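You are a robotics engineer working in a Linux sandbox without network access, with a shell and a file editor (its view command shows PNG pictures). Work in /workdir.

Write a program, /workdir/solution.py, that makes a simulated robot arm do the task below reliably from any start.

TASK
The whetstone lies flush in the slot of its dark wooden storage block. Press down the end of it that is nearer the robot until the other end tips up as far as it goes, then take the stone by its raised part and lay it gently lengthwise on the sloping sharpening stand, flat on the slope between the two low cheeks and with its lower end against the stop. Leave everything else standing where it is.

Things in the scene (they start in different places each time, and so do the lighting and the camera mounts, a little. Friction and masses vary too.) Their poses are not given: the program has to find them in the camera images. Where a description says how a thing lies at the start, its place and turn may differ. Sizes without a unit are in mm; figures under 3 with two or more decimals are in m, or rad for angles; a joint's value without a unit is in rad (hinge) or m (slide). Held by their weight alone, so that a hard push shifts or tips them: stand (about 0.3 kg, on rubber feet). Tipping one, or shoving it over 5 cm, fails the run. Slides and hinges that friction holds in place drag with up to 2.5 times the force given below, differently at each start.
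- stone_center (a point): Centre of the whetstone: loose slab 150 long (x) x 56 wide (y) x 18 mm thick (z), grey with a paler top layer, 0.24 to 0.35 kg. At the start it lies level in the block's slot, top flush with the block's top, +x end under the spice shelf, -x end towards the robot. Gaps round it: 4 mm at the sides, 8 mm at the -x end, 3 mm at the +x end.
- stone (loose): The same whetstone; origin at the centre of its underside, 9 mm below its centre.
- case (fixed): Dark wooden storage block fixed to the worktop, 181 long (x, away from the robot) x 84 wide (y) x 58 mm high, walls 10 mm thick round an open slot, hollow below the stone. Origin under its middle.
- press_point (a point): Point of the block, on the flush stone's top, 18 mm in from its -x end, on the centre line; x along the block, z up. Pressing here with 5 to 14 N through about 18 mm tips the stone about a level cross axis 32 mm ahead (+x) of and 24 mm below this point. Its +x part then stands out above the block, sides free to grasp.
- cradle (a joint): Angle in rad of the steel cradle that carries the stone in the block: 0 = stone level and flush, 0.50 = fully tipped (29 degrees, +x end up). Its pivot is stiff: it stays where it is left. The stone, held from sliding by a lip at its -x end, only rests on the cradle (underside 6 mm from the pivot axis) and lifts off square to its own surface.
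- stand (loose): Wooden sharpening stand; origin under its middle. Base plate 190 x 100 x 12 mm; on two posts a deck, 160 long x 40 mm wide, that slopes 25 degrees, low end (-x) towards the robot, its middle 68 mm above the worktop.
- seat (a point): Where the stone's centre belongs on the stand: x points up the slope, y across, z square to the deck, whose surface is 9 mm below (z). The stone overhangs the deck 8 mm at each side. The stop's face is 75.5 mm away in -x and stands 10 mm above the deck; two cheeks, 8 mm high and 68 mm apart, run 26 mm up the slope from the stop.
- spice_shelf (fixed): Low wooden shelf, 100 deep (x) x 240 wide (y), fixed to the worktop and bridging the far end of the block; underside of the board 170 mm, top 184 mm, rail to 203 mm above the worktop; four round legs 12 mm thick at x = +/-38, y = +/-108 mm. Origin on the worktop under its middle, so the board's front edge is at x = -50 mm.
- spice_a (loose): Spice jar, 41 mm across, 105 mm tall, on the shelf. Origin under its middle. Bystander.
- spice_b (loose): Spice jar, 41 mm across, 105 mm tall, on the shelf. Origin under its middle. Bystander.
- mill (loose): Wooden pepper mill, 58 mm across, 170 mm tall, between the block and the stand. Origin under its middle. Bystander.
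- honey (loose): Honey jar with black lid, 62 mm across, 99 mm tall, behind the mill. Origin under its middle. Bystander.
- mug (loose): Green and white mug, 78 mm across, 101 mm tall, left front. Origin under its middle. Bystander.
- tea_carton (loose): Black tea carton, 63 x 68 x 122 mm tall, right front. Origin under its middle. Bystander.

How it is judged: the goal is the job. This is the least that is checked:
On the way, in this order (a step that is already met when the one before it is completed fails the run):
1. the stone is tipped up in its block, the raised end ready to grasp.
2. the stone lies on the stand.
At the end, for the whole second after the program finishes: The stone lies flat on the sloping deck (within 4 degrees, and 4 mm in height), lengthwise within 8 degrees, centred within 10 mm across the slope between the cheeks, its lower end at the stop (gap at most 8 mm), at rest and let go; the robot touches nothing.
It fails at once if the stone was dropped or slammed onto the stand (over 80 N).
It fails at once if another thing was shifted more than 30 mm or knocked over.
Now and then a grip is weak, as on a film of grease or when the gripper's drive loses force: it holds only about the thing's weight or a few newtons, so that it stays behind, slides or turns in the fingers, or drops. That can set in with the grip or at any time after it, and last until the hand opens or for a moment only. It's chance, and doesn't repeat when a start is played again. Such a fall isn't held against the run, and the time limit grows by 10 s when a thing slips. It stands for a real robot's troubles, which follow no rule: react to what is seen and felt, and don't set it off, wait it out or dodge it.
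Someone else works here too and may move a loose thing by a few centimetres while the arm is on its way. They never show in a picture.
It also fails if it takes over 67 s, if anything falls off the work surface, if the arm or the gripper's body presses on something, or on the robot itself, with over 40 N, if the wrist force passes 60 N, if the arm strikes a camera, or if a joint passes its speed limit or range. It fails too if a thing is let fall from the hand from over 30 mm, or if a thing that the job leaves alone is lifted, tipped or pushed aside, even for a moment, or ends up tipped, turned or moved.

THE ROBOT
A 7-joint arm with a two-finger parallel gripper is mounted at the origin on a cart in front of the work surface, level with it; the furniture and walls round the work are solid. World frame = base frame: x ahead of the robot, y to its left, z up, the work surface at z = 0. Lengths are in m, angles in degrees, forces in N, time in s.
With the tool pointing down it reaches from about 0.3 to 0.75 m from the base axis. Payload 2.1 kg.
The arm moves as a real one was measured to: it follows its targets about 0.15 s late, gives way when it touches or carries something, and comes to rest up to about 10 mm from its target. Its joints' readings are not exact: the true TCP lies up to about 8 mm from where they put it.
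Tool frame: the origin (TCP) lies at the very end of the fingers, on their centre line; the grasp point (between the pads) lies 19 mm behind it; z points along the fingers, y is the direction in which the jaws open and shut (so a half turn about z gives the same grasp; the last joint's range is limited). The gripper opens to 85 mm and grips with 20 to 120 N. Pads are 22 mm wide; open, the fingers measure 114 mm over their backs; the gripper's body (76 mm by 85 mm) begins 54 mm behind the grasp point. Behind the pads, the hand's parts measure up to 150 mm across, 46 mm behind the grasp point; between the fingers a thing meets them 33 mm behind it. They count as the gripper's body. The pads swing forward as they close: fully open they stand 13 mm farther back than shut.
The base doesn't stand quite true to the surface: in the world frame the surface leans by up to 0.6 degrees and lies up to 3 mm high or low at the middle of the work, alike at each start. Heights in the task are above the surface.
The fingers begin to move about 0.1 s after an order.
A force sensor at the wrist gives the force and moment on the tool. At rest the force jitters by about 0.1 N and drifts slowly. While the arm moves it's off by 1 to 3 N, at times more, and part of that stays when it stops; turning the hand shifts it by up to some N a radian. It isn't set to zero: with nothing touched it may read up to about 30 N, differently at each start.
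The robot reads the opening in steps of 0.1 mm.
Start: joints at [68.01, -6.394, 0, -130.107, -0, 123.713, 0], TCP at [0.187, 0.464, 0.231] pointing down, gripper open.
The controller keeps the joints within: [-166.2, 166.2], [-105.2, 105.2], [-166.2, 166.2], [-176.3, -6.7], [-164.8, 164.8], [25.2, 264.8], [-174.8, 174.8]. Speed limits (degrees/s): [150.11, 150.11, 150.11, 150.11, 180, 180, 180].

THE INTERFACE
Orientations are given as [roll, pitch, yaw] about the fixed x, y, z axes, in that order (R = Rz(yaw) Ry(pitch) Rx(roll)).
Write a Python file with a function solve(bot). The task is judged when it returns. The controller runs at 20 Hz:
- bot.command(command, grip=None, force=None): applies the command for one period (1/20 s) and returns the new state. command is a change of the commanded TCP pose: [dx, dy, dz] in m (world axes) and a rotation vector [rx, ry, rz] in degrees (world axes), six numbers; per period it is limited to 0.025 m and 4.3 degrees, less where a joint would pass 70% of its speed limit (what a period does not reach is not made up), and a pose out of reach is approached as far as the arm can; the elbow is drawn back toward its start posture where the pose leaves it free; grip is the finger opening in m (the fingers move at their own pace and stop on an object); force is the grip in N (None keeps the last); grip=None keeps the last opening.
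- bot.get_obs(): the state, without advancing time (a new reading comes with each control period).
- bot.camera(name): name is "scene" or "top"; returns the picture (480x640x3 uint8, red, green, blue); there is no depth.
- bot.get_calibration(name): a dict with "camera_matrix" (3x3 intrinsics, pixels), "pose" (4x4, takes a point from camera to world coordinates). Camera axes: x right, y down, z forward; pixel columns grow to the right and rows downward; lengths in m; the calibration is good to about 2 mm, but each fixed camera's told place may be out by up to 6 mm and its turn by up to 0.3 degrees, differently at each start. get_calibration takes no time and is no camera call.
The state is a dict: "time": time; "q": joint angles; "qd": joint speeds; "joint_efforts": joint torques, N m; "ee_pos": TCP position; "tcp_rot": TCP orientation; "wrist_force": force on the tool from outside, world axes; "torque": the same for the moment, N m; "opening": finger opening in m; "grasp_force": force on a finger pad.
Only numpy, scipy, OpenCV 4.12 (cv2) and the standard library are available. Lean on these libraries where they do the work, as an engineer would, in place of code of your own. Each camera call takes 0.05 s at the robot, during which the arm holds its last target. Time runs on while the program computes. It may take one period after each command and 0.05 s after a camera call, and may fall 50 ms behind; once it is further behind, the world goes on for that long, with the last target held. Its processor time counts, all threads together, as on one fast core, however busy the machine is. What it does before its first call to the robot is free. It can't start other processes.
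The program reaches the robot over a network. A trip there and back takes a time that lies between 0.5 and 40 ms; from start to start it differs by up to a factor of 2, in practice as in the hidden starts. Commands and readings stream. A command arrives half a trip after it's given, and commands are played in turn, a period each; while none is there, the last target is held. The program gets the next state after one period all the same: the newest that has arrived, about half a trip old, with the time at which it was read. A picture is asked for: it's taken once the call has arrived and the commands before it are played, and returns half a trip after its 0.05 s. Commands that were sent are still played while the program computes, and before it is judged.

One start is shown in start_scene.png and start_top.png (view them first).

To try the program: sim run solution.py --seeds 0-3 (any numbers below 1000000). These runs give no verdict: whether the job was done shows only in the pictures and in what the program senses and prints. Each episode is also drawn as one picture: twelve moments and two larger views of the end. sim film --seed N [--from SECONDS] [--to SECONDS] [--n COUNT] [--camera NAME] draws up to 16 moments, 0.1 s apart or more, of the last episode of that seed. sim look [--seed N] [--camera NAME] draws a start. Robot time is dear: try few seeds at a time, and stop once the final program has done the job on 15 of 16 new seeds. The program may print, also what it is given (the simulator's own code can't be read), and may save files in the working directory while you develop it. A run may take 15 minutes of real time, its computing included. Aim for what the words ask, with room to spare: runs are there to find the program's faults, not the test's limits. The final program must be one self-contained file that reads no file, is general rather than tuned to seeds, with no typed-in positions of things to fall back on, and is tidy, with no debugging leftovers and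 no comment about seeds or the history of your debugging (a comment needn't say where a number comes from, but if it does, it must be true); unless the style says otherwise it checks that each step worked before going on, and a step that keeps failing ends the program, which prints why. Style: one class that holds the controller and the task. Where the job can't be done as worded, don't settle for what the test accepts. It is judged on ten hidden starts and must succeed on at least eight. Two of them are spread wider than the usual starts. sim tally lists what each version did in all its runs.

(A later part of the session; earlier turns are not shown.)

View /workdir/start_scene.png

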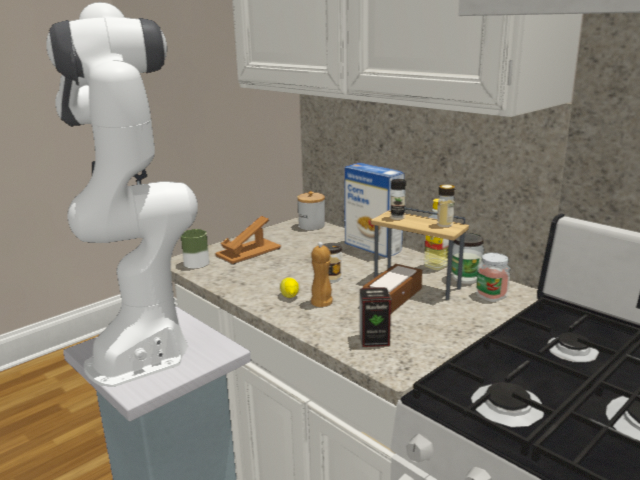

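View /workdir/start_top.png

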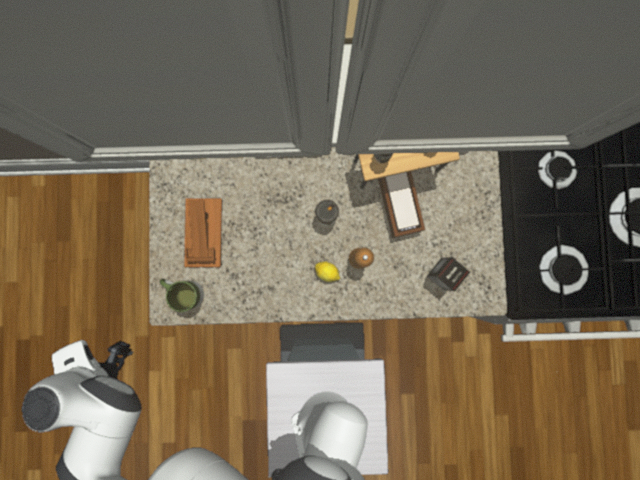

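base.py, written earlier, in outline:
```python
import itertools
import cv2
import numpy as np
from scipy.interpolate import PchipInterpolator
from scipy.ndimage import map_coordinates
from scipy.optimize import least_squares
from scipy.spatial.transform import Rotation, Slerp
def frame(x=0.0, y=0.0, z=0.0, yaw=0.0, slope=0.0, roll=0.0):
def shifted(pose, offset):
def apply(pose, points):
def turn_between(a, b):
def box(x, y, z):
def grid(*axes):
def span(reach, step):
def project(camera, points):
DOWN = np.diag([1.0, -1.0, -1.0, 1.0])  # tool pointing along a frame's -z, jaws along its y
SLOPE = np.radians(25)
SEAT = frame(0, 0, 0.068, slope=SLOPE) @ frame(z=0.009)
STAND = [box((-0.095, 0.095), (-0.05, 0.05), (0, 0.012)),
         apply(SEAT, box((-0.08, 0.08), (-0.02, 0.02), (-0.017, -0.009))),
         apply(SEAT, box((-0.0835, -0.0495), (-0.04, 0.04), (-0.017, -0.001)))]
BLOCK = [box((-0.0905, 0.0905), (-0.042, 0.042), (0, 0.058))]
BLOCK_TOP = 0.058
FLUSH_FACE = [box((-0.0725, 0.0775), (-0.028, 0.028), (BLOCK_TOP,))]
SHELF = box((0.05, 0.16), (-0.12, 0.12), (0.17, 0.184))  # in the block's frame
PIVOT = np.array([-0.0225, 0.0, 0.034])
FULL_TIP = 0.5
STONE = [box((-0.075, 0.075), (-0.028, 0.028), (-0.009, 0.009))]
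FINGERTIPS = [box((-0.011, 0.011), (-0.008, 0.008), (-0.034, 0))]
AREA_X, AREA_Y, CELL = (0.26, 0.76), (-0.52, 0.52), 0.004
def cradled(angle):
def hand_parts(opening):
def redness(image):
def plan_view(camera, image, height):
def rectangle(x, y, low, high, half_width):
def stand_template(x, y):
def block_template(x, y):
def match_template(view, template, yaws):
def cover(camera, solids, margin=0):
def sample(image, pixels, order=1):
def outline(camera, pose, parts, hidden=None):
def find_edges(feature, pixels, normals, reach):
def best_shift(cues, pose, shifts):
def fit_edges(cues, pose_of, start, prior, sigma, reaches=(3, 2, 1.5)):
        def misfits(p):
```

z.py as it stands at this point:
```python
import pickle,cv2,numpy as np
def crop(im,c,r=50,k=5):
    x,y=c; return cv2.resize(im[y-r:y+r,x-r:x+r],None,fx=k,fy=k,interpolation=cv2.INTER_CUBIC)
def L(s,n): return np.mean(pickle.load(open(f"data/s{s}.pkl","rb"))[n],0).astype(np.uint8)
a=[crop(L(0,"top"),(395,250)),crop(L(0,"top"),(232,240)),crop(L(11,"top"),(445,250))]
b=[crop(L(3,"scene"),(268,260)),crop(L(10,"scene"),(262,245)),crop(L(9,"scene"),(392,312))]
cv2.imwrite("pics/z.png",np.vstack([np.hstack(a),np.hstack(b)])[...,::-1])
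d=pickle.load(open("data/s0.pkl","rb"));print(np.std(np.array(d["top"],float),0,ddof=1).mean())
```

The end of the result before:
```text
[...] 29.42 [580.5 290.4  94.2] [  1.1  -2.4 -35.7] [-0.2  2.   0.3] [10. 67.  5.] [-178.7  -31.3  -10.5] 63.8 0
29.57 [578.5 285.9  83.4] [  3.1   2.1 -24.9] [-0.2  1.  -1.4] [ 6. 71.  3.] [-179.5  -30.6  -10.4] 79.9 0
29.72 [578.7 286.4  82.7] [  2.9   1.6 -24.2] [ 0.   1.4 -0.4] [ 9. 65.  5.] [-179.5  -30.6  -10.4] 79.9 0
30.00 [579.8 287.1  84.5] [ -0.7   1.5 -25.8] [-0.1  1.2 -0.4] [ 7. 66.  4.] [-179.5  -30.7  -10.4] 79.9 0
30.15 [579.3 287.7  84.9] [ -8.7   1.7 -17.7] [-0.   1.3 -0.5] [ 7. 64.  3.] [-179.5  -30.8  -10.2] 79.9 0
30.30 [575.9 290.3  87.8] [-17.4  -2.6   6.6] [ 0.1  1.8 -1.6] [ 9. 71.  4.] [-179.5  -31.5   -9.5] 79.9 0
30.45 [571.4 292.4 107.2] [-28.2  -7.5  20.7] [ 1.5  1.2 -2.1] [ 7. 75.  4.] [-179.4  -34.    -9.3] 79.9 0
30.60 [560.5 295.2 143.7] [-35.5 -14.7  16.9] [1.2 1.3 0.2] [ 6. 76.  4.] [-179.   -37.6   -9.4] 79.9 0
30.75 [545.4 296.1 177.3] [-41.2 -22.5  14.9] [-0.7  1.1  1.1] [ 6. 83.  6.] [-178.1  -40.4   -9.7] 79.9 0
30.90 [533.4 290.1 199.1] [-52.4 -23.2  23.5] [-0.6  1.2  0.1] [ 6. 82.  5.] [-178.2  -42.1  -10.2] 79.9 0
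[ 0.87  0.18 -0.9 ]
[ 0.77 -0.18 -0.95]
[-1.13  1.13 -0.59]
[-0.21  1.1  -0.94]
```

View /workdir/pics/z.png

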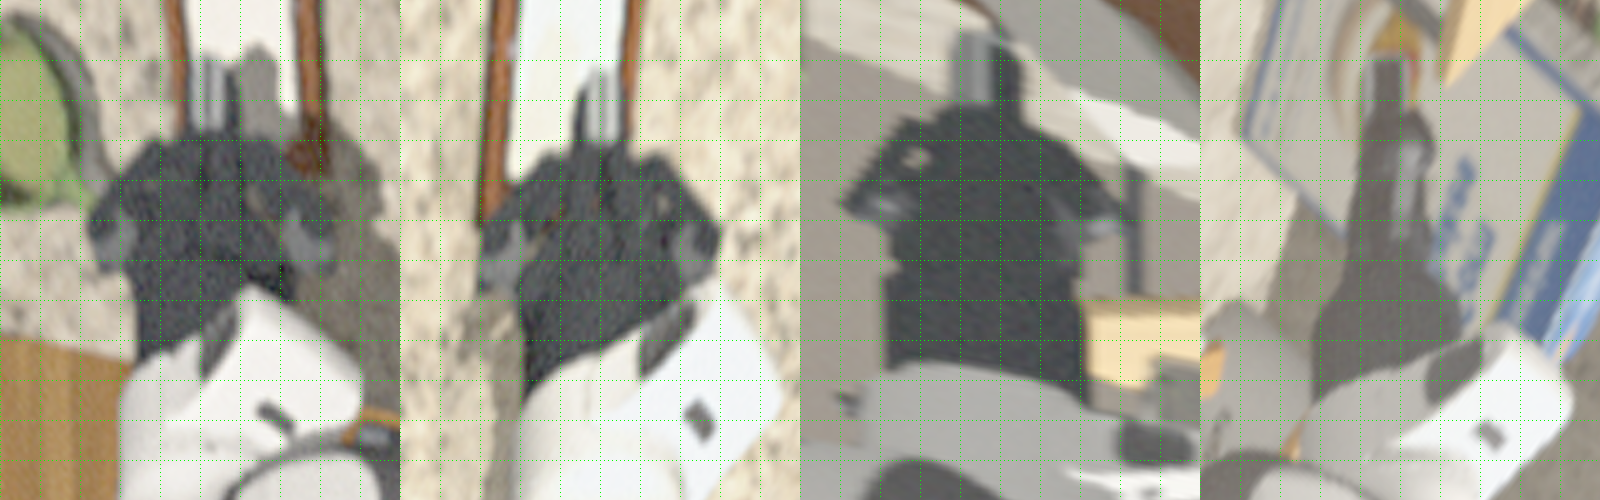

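```bash
cd /workdir; mkdir -p looks; time (for s in $(seq 100 159); do p=$(sim look --seed $s --camera top | awk '/picture/{print $2}'); mv $p looks/t$s.png; done); cat > lay.py <<'E'
from base import *
import pickle,glob
cal=pickle.load(open("data/s0.pkl","rb"))["top_cal"]
A=[];Bs=[]
for f in sorted(glob.glob("looks/t*.png")):
    im=cv2.imread(f)[...,::-1].astype(np.float32);R=redness(im);yaws=np.radians(span(48,4))
    vs,ps=match_template(plan_view(cal,R,.012),stand_template,yaws);vb,pb=match_template(plan_view(cal,R,.058),block_template,yaws)
    v=plan_view(cal,R,.11);x,y=np.meshgrid(np.arange(*AREA_X,CELL),np.arange(*AREA_Y,CELL),indexing="ij")
    _,m=match_template(v,lambda x,y:(np.hypot(x,y)<.026,(np.hypot(x,y)>.036)&(np.hypot(x,y)<.046)),[0])
    rel=lambda p:np.round(apply(np.linalg.inv(frame(p[0],p[1],0,p[2])),[m[0],m[1],0])[:2]*1e3)
    print(f[7:10],"%.2f %.2f"%(vs,vb),np.round(ps*[1e3,1e3,57.3]),np.round(pb*[1e3,1e3,57.3]),"mill@block",rel(pb),"@stand",rel(ps))
    for L,p in((A,pb),(Bs,ps)):
        g=apply(frame(p[0],p[1],0,p[2]),grid(np.arange(.15,-.21,-.002),np.arange(.16,-.16,-.002),[.1])).reshape(180,160,3)
        L.append(cv2.remap(im,project(cal,g).astype(np.float32),None,cv2.INTER_LINEAR).astype(np.uint8))
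for n,L in(("z",A),("z2",Bs)): cv2.imwrite(f"pics/{n}.png",np.vstack([np.hstack(L[i:i+10]) for i in range(0,60,10)])[...,::-1])
E
python3 lay.py
```

View /workdir/pics/z.png

View /workdir/pics/z2.png

```text
100 0.13 0.14 [508. 344.  12.] [ 468. -184.  -32.] mill@block [-130.  140.] @stand [-145. -317.]
101 0.15 0.21 [ 492. -160.   -4.] [472. 364.  -8.] mill@block [   3. -311.] @stand [-75. 211.]
102 0.14 0.16 [532. 196.   4.] [ 492. -224.  -12.] mill@block [-79. 143.] @stand [-106. -257.]
103 0.16 0.20 [ 488. -208.    4.] [472. 312.   8.] mill@block [ -67. -245.] @stand [-29. 271.]
104 0.17 0.20 [584. 204.  -4.] [ 604. -140.   -8.] mill@block [-106.  118.] @stand [ -53. -216.]
105 0.15 0.19 [508. 172.   4.] [604. -52.   0.] mill@block [-136.  -80.] @stand [ -61. -300.]
106 0.15 0.16 [ 492. -276.   -8.] [560. 204.  -4.] mill@block [-106. -148.] @stand [-95. 330.]
107 0.18 0.22 [500. 276.  16.] [ 516. -248.  -24.] mill@block [-178.  232.] @stand [-116. -216.]
108 0.14 0.21 [488. 112.  12.] [ 476. -272.  -32.] mill@block [-143.   85.] @stand [-135. -213.]
109 0.17 0.17 [ 456. -280.    0.] [440. 224.   0.] mill@block [ -44. -188.] @stand [-60. 316.]
110 0.15 0.19 [ 500. -160.    4.] [536. 256.   0.] mill@block [ -80. -260.] @stand [-33. 159.]
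111 0.15 0.17 [540. 164.  16.] [ 500. -220.   12.] mill@block [-15. 179.] @stand [-147. -178.]
112 0.15 0.20 [496. 244.  -8.] [ 568. -176.  -16.] mill@block [-202.   96.] @stand [ -57. -283.]
113 0.15 0.16 [528. 236. -12.] [ 572. -212.    0.] mill@block [-92. 240.] @stand [  -4. -213.]
114 0.17 0.23 [ 512. -264.    0.] [480. 256.  24.] mill@block [-142. -230.] @stand [-68. 252.]
115 0.16 0.12 [ 460. -208.   -4.] [452. 208.  40.] mill@block [-161.  -79.] @stand [-97. 246.]
116 0.14 0.13 [588. 284.   0.] [ 568. -184.    4.] mill@block [-134.  262.] @stand [-172. -216.]
117 0.15 0.18 [596. 180.  -4.] [ 596. -184.  -16.] mill@block [-128.  126.] @stand [ -73. -214.]
118 0.16 0.21 [ 468. -252.   12.] [548. 184.  -8.] mill@block [-101. -172.] @stand [ 15. 283.]
119 0.17 0.20 [500. 176. -12.] [ 588. -148.   -8.] mill@block [-148.  137.] @stand [  -4. -173.]
120 0.15 0.21 [508. 148.  -4.] [ 496. -192.   -8.] mill@block [-78. 207.] @stand [ -51. -128.]
121 0.14 0.12 [516. 172.  -4.] [ 488. -264.    4.] mill@block [-21. 270.] @stand [ -56. -172.]
122 0.14 0.12 [572. 312. -12.] [ 608. -156.  -20.] mill@block [-245. -345.] @stand [-158. -757.]
123 0.16 0.16 [ 608. -324.   -8.] [556. 256. -16.] mill@block [ -29. -233.] @stand [-193.  340.]
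124 0.16 0.18 [ 444. -272.    4.] [456. 148. -12.] mill@block [ -24. -251.] @stand [-51. 184.]
125 0.14 0.13 [472. 336.   8.] [ 484. -224.    0.] mill@block [-64. 216.] @stand [ -99. -333.]
126 0.16 0.22 [500. 320.  12.] [ 540. -140.   16.] mill@block [-26. 157.] @stand [ -93. -303.]
127 0.15 0.12 [532. 132.   8.] [ 572. -224.   12.] mill@block [-48. 219.] @stand [ -73. -143.]
128 0.15 0.17 [ 548. -264.   12.] [496. 276.  12.] mill@block [ -99. -233.] @stand [-37. 306.]
129 0.16 0.20 [ 476. -136.   -4.] [560. 156.  12.] mill@block [-158. -146.] @stand [-48. 113.]
130 0.16 0.20 [ 476. -140.    0.] [492. 276.  16.] mill@block [-119. -199.] @stand [-44. 192.]
131 0.17 0.19 [452. 208.   0.] [ 488. -164.  -16.] mill@block [-119.  153.] @stand [ -36. -192.]
132 0.16 0.19 [ 568. -212.   12.] [592. 260.  20.] mill@block [-234. -187.] @stand [-84. 239.]
133 0.16 0.14 [472. 232.  12.] [ 596. -136.   -8.] mill@block [-183.   91.] @stand [ -95. -237.]
134 0.17 0.20 [ 496. -280.    4.] [520. 196.  24.] mill@block [-123. -129.] @stand [-14. 310.]
135 0.13 0.15 [552. 212.   0.] [ 600. -140.   16.] mill@block [-91. 176.] @stand [ -88. -208.]
136 0.15 0.19 [520. 280.  -8.] [ 572. -132.    0.] mill@block [-112.  180.] @stand [ -27. -238.]
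137 0.17 0.21 [520. 248.  -4.] [ 496. -116.   20.] mill@block [  4. 139.] @stand [ -52. -236.]
138 0.14 0.12 [592. 348.  -8.] [584. -76.  20.] mill@block [-124.  105.] @stand [-107. -387.]
139 0.14 0.19 [452. 272.  -8.] [ 444. -224.  -32.] mill@block [-287.  278.] @stand [ -88. -121.]
140 0.17 0.18 [500. 332.  -8.] [ 488. -120.   -8.] mill@block [-76. 110.] @stand [ -25. -339.]
141 0.14 0.16 [ 444. -156.   -4.] [436. 320.   8.] mill@block [ -80. -166.] @stand [-85. 295.]
142 0.15 0.16 [ 480. -200.   -8.] [456. 276.  36.] mill@block [-180. -180.] @stand [-95. 213.]
143 0.13 0.12 [564. 200. -12.] [ 588. -144.    4.] mill@block [-86. 150.] @stand [ -29. -211.]
144 0.14 0.14 [ 492. -228.   12.] [480. 144. -12.] mill@block [  -3. -177.] @stand [ -9. 206.]
145 0.17 0.20 [480. 148.   8.] [ 512. -256.  -44.] mill@block [-197.   43.] @stand [-112. -223.]
146 0.13 0.14 [472.  96.   8.] [ 484. -288.  -24.] mill@block [-161. -190.] @stand [-278. -458.]
147 0.17 0.18 [ 508. -172.    8.] [452. 284.   4.] mill@block [ -55. -269.] @stand [-65. 195.]
148 0.18 0.19 [ 524. -240.   -8.] [500. 236.  24.] mill@block [-147. -202.] @stand [-108.  219.]
149 0.16 0.17 [488. 124.  12.] [ 472. -208.  -12.] mill@block [-106.  190.] @stand [-104. -105.]
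150 0.17 0.20 [480. 284. -12.] [ 480. -172.   -8.] mill@block [-76. 224.] @stand [   4. -228.]
151 0.14 0.11 [ 516. -296.   12.] [456. 256.  16.] mill@block [-373. -588.] @stand [-275.  -60.]
152 0.17 0.21 [ 456. -240.   -4.] [460. 216.  24.] mill@block [-157. -175.] @stand [-84. 227.]
153 0.14 0.12 [504. 336.   4.] [ 488. -124.   -8.] mill@block [-76. 110.] @stand [-100. -334.]
154 0.16 0.18 [520. 308.   8.] [ 512. -272.  -28.] mill@block [-179.  217.] @stand [-106. -292.]
155 0.17 0.22 [524. 292.   8.] [568. -76.   4.] mill@block [-110.  148.] @stand [-107. -215.]
156 0.15 0.16 [ 480. -124.    8.] [472. 212. -28.] mill@block [  53. -203.] @stand [-37. 139.]
157 0.15 0.20 [ 472. -192.    8.] [468. 200.   0.] mill@block [ -36. -184.] @stand [-11. 212.]
158 0.13 0.12 [ 464. -168.   12.] [448. 252. -12.] mill@block [  -7. -218.] @stand [-23. 218.]
159 0.16 0.20 [ 512. -156.   12.] [560. 268. -12.] mill@block [ -61. -311.] @stand [-47. 145.]

real	8m29.025s
user	0m3.979s
sys	0m1.713s
```

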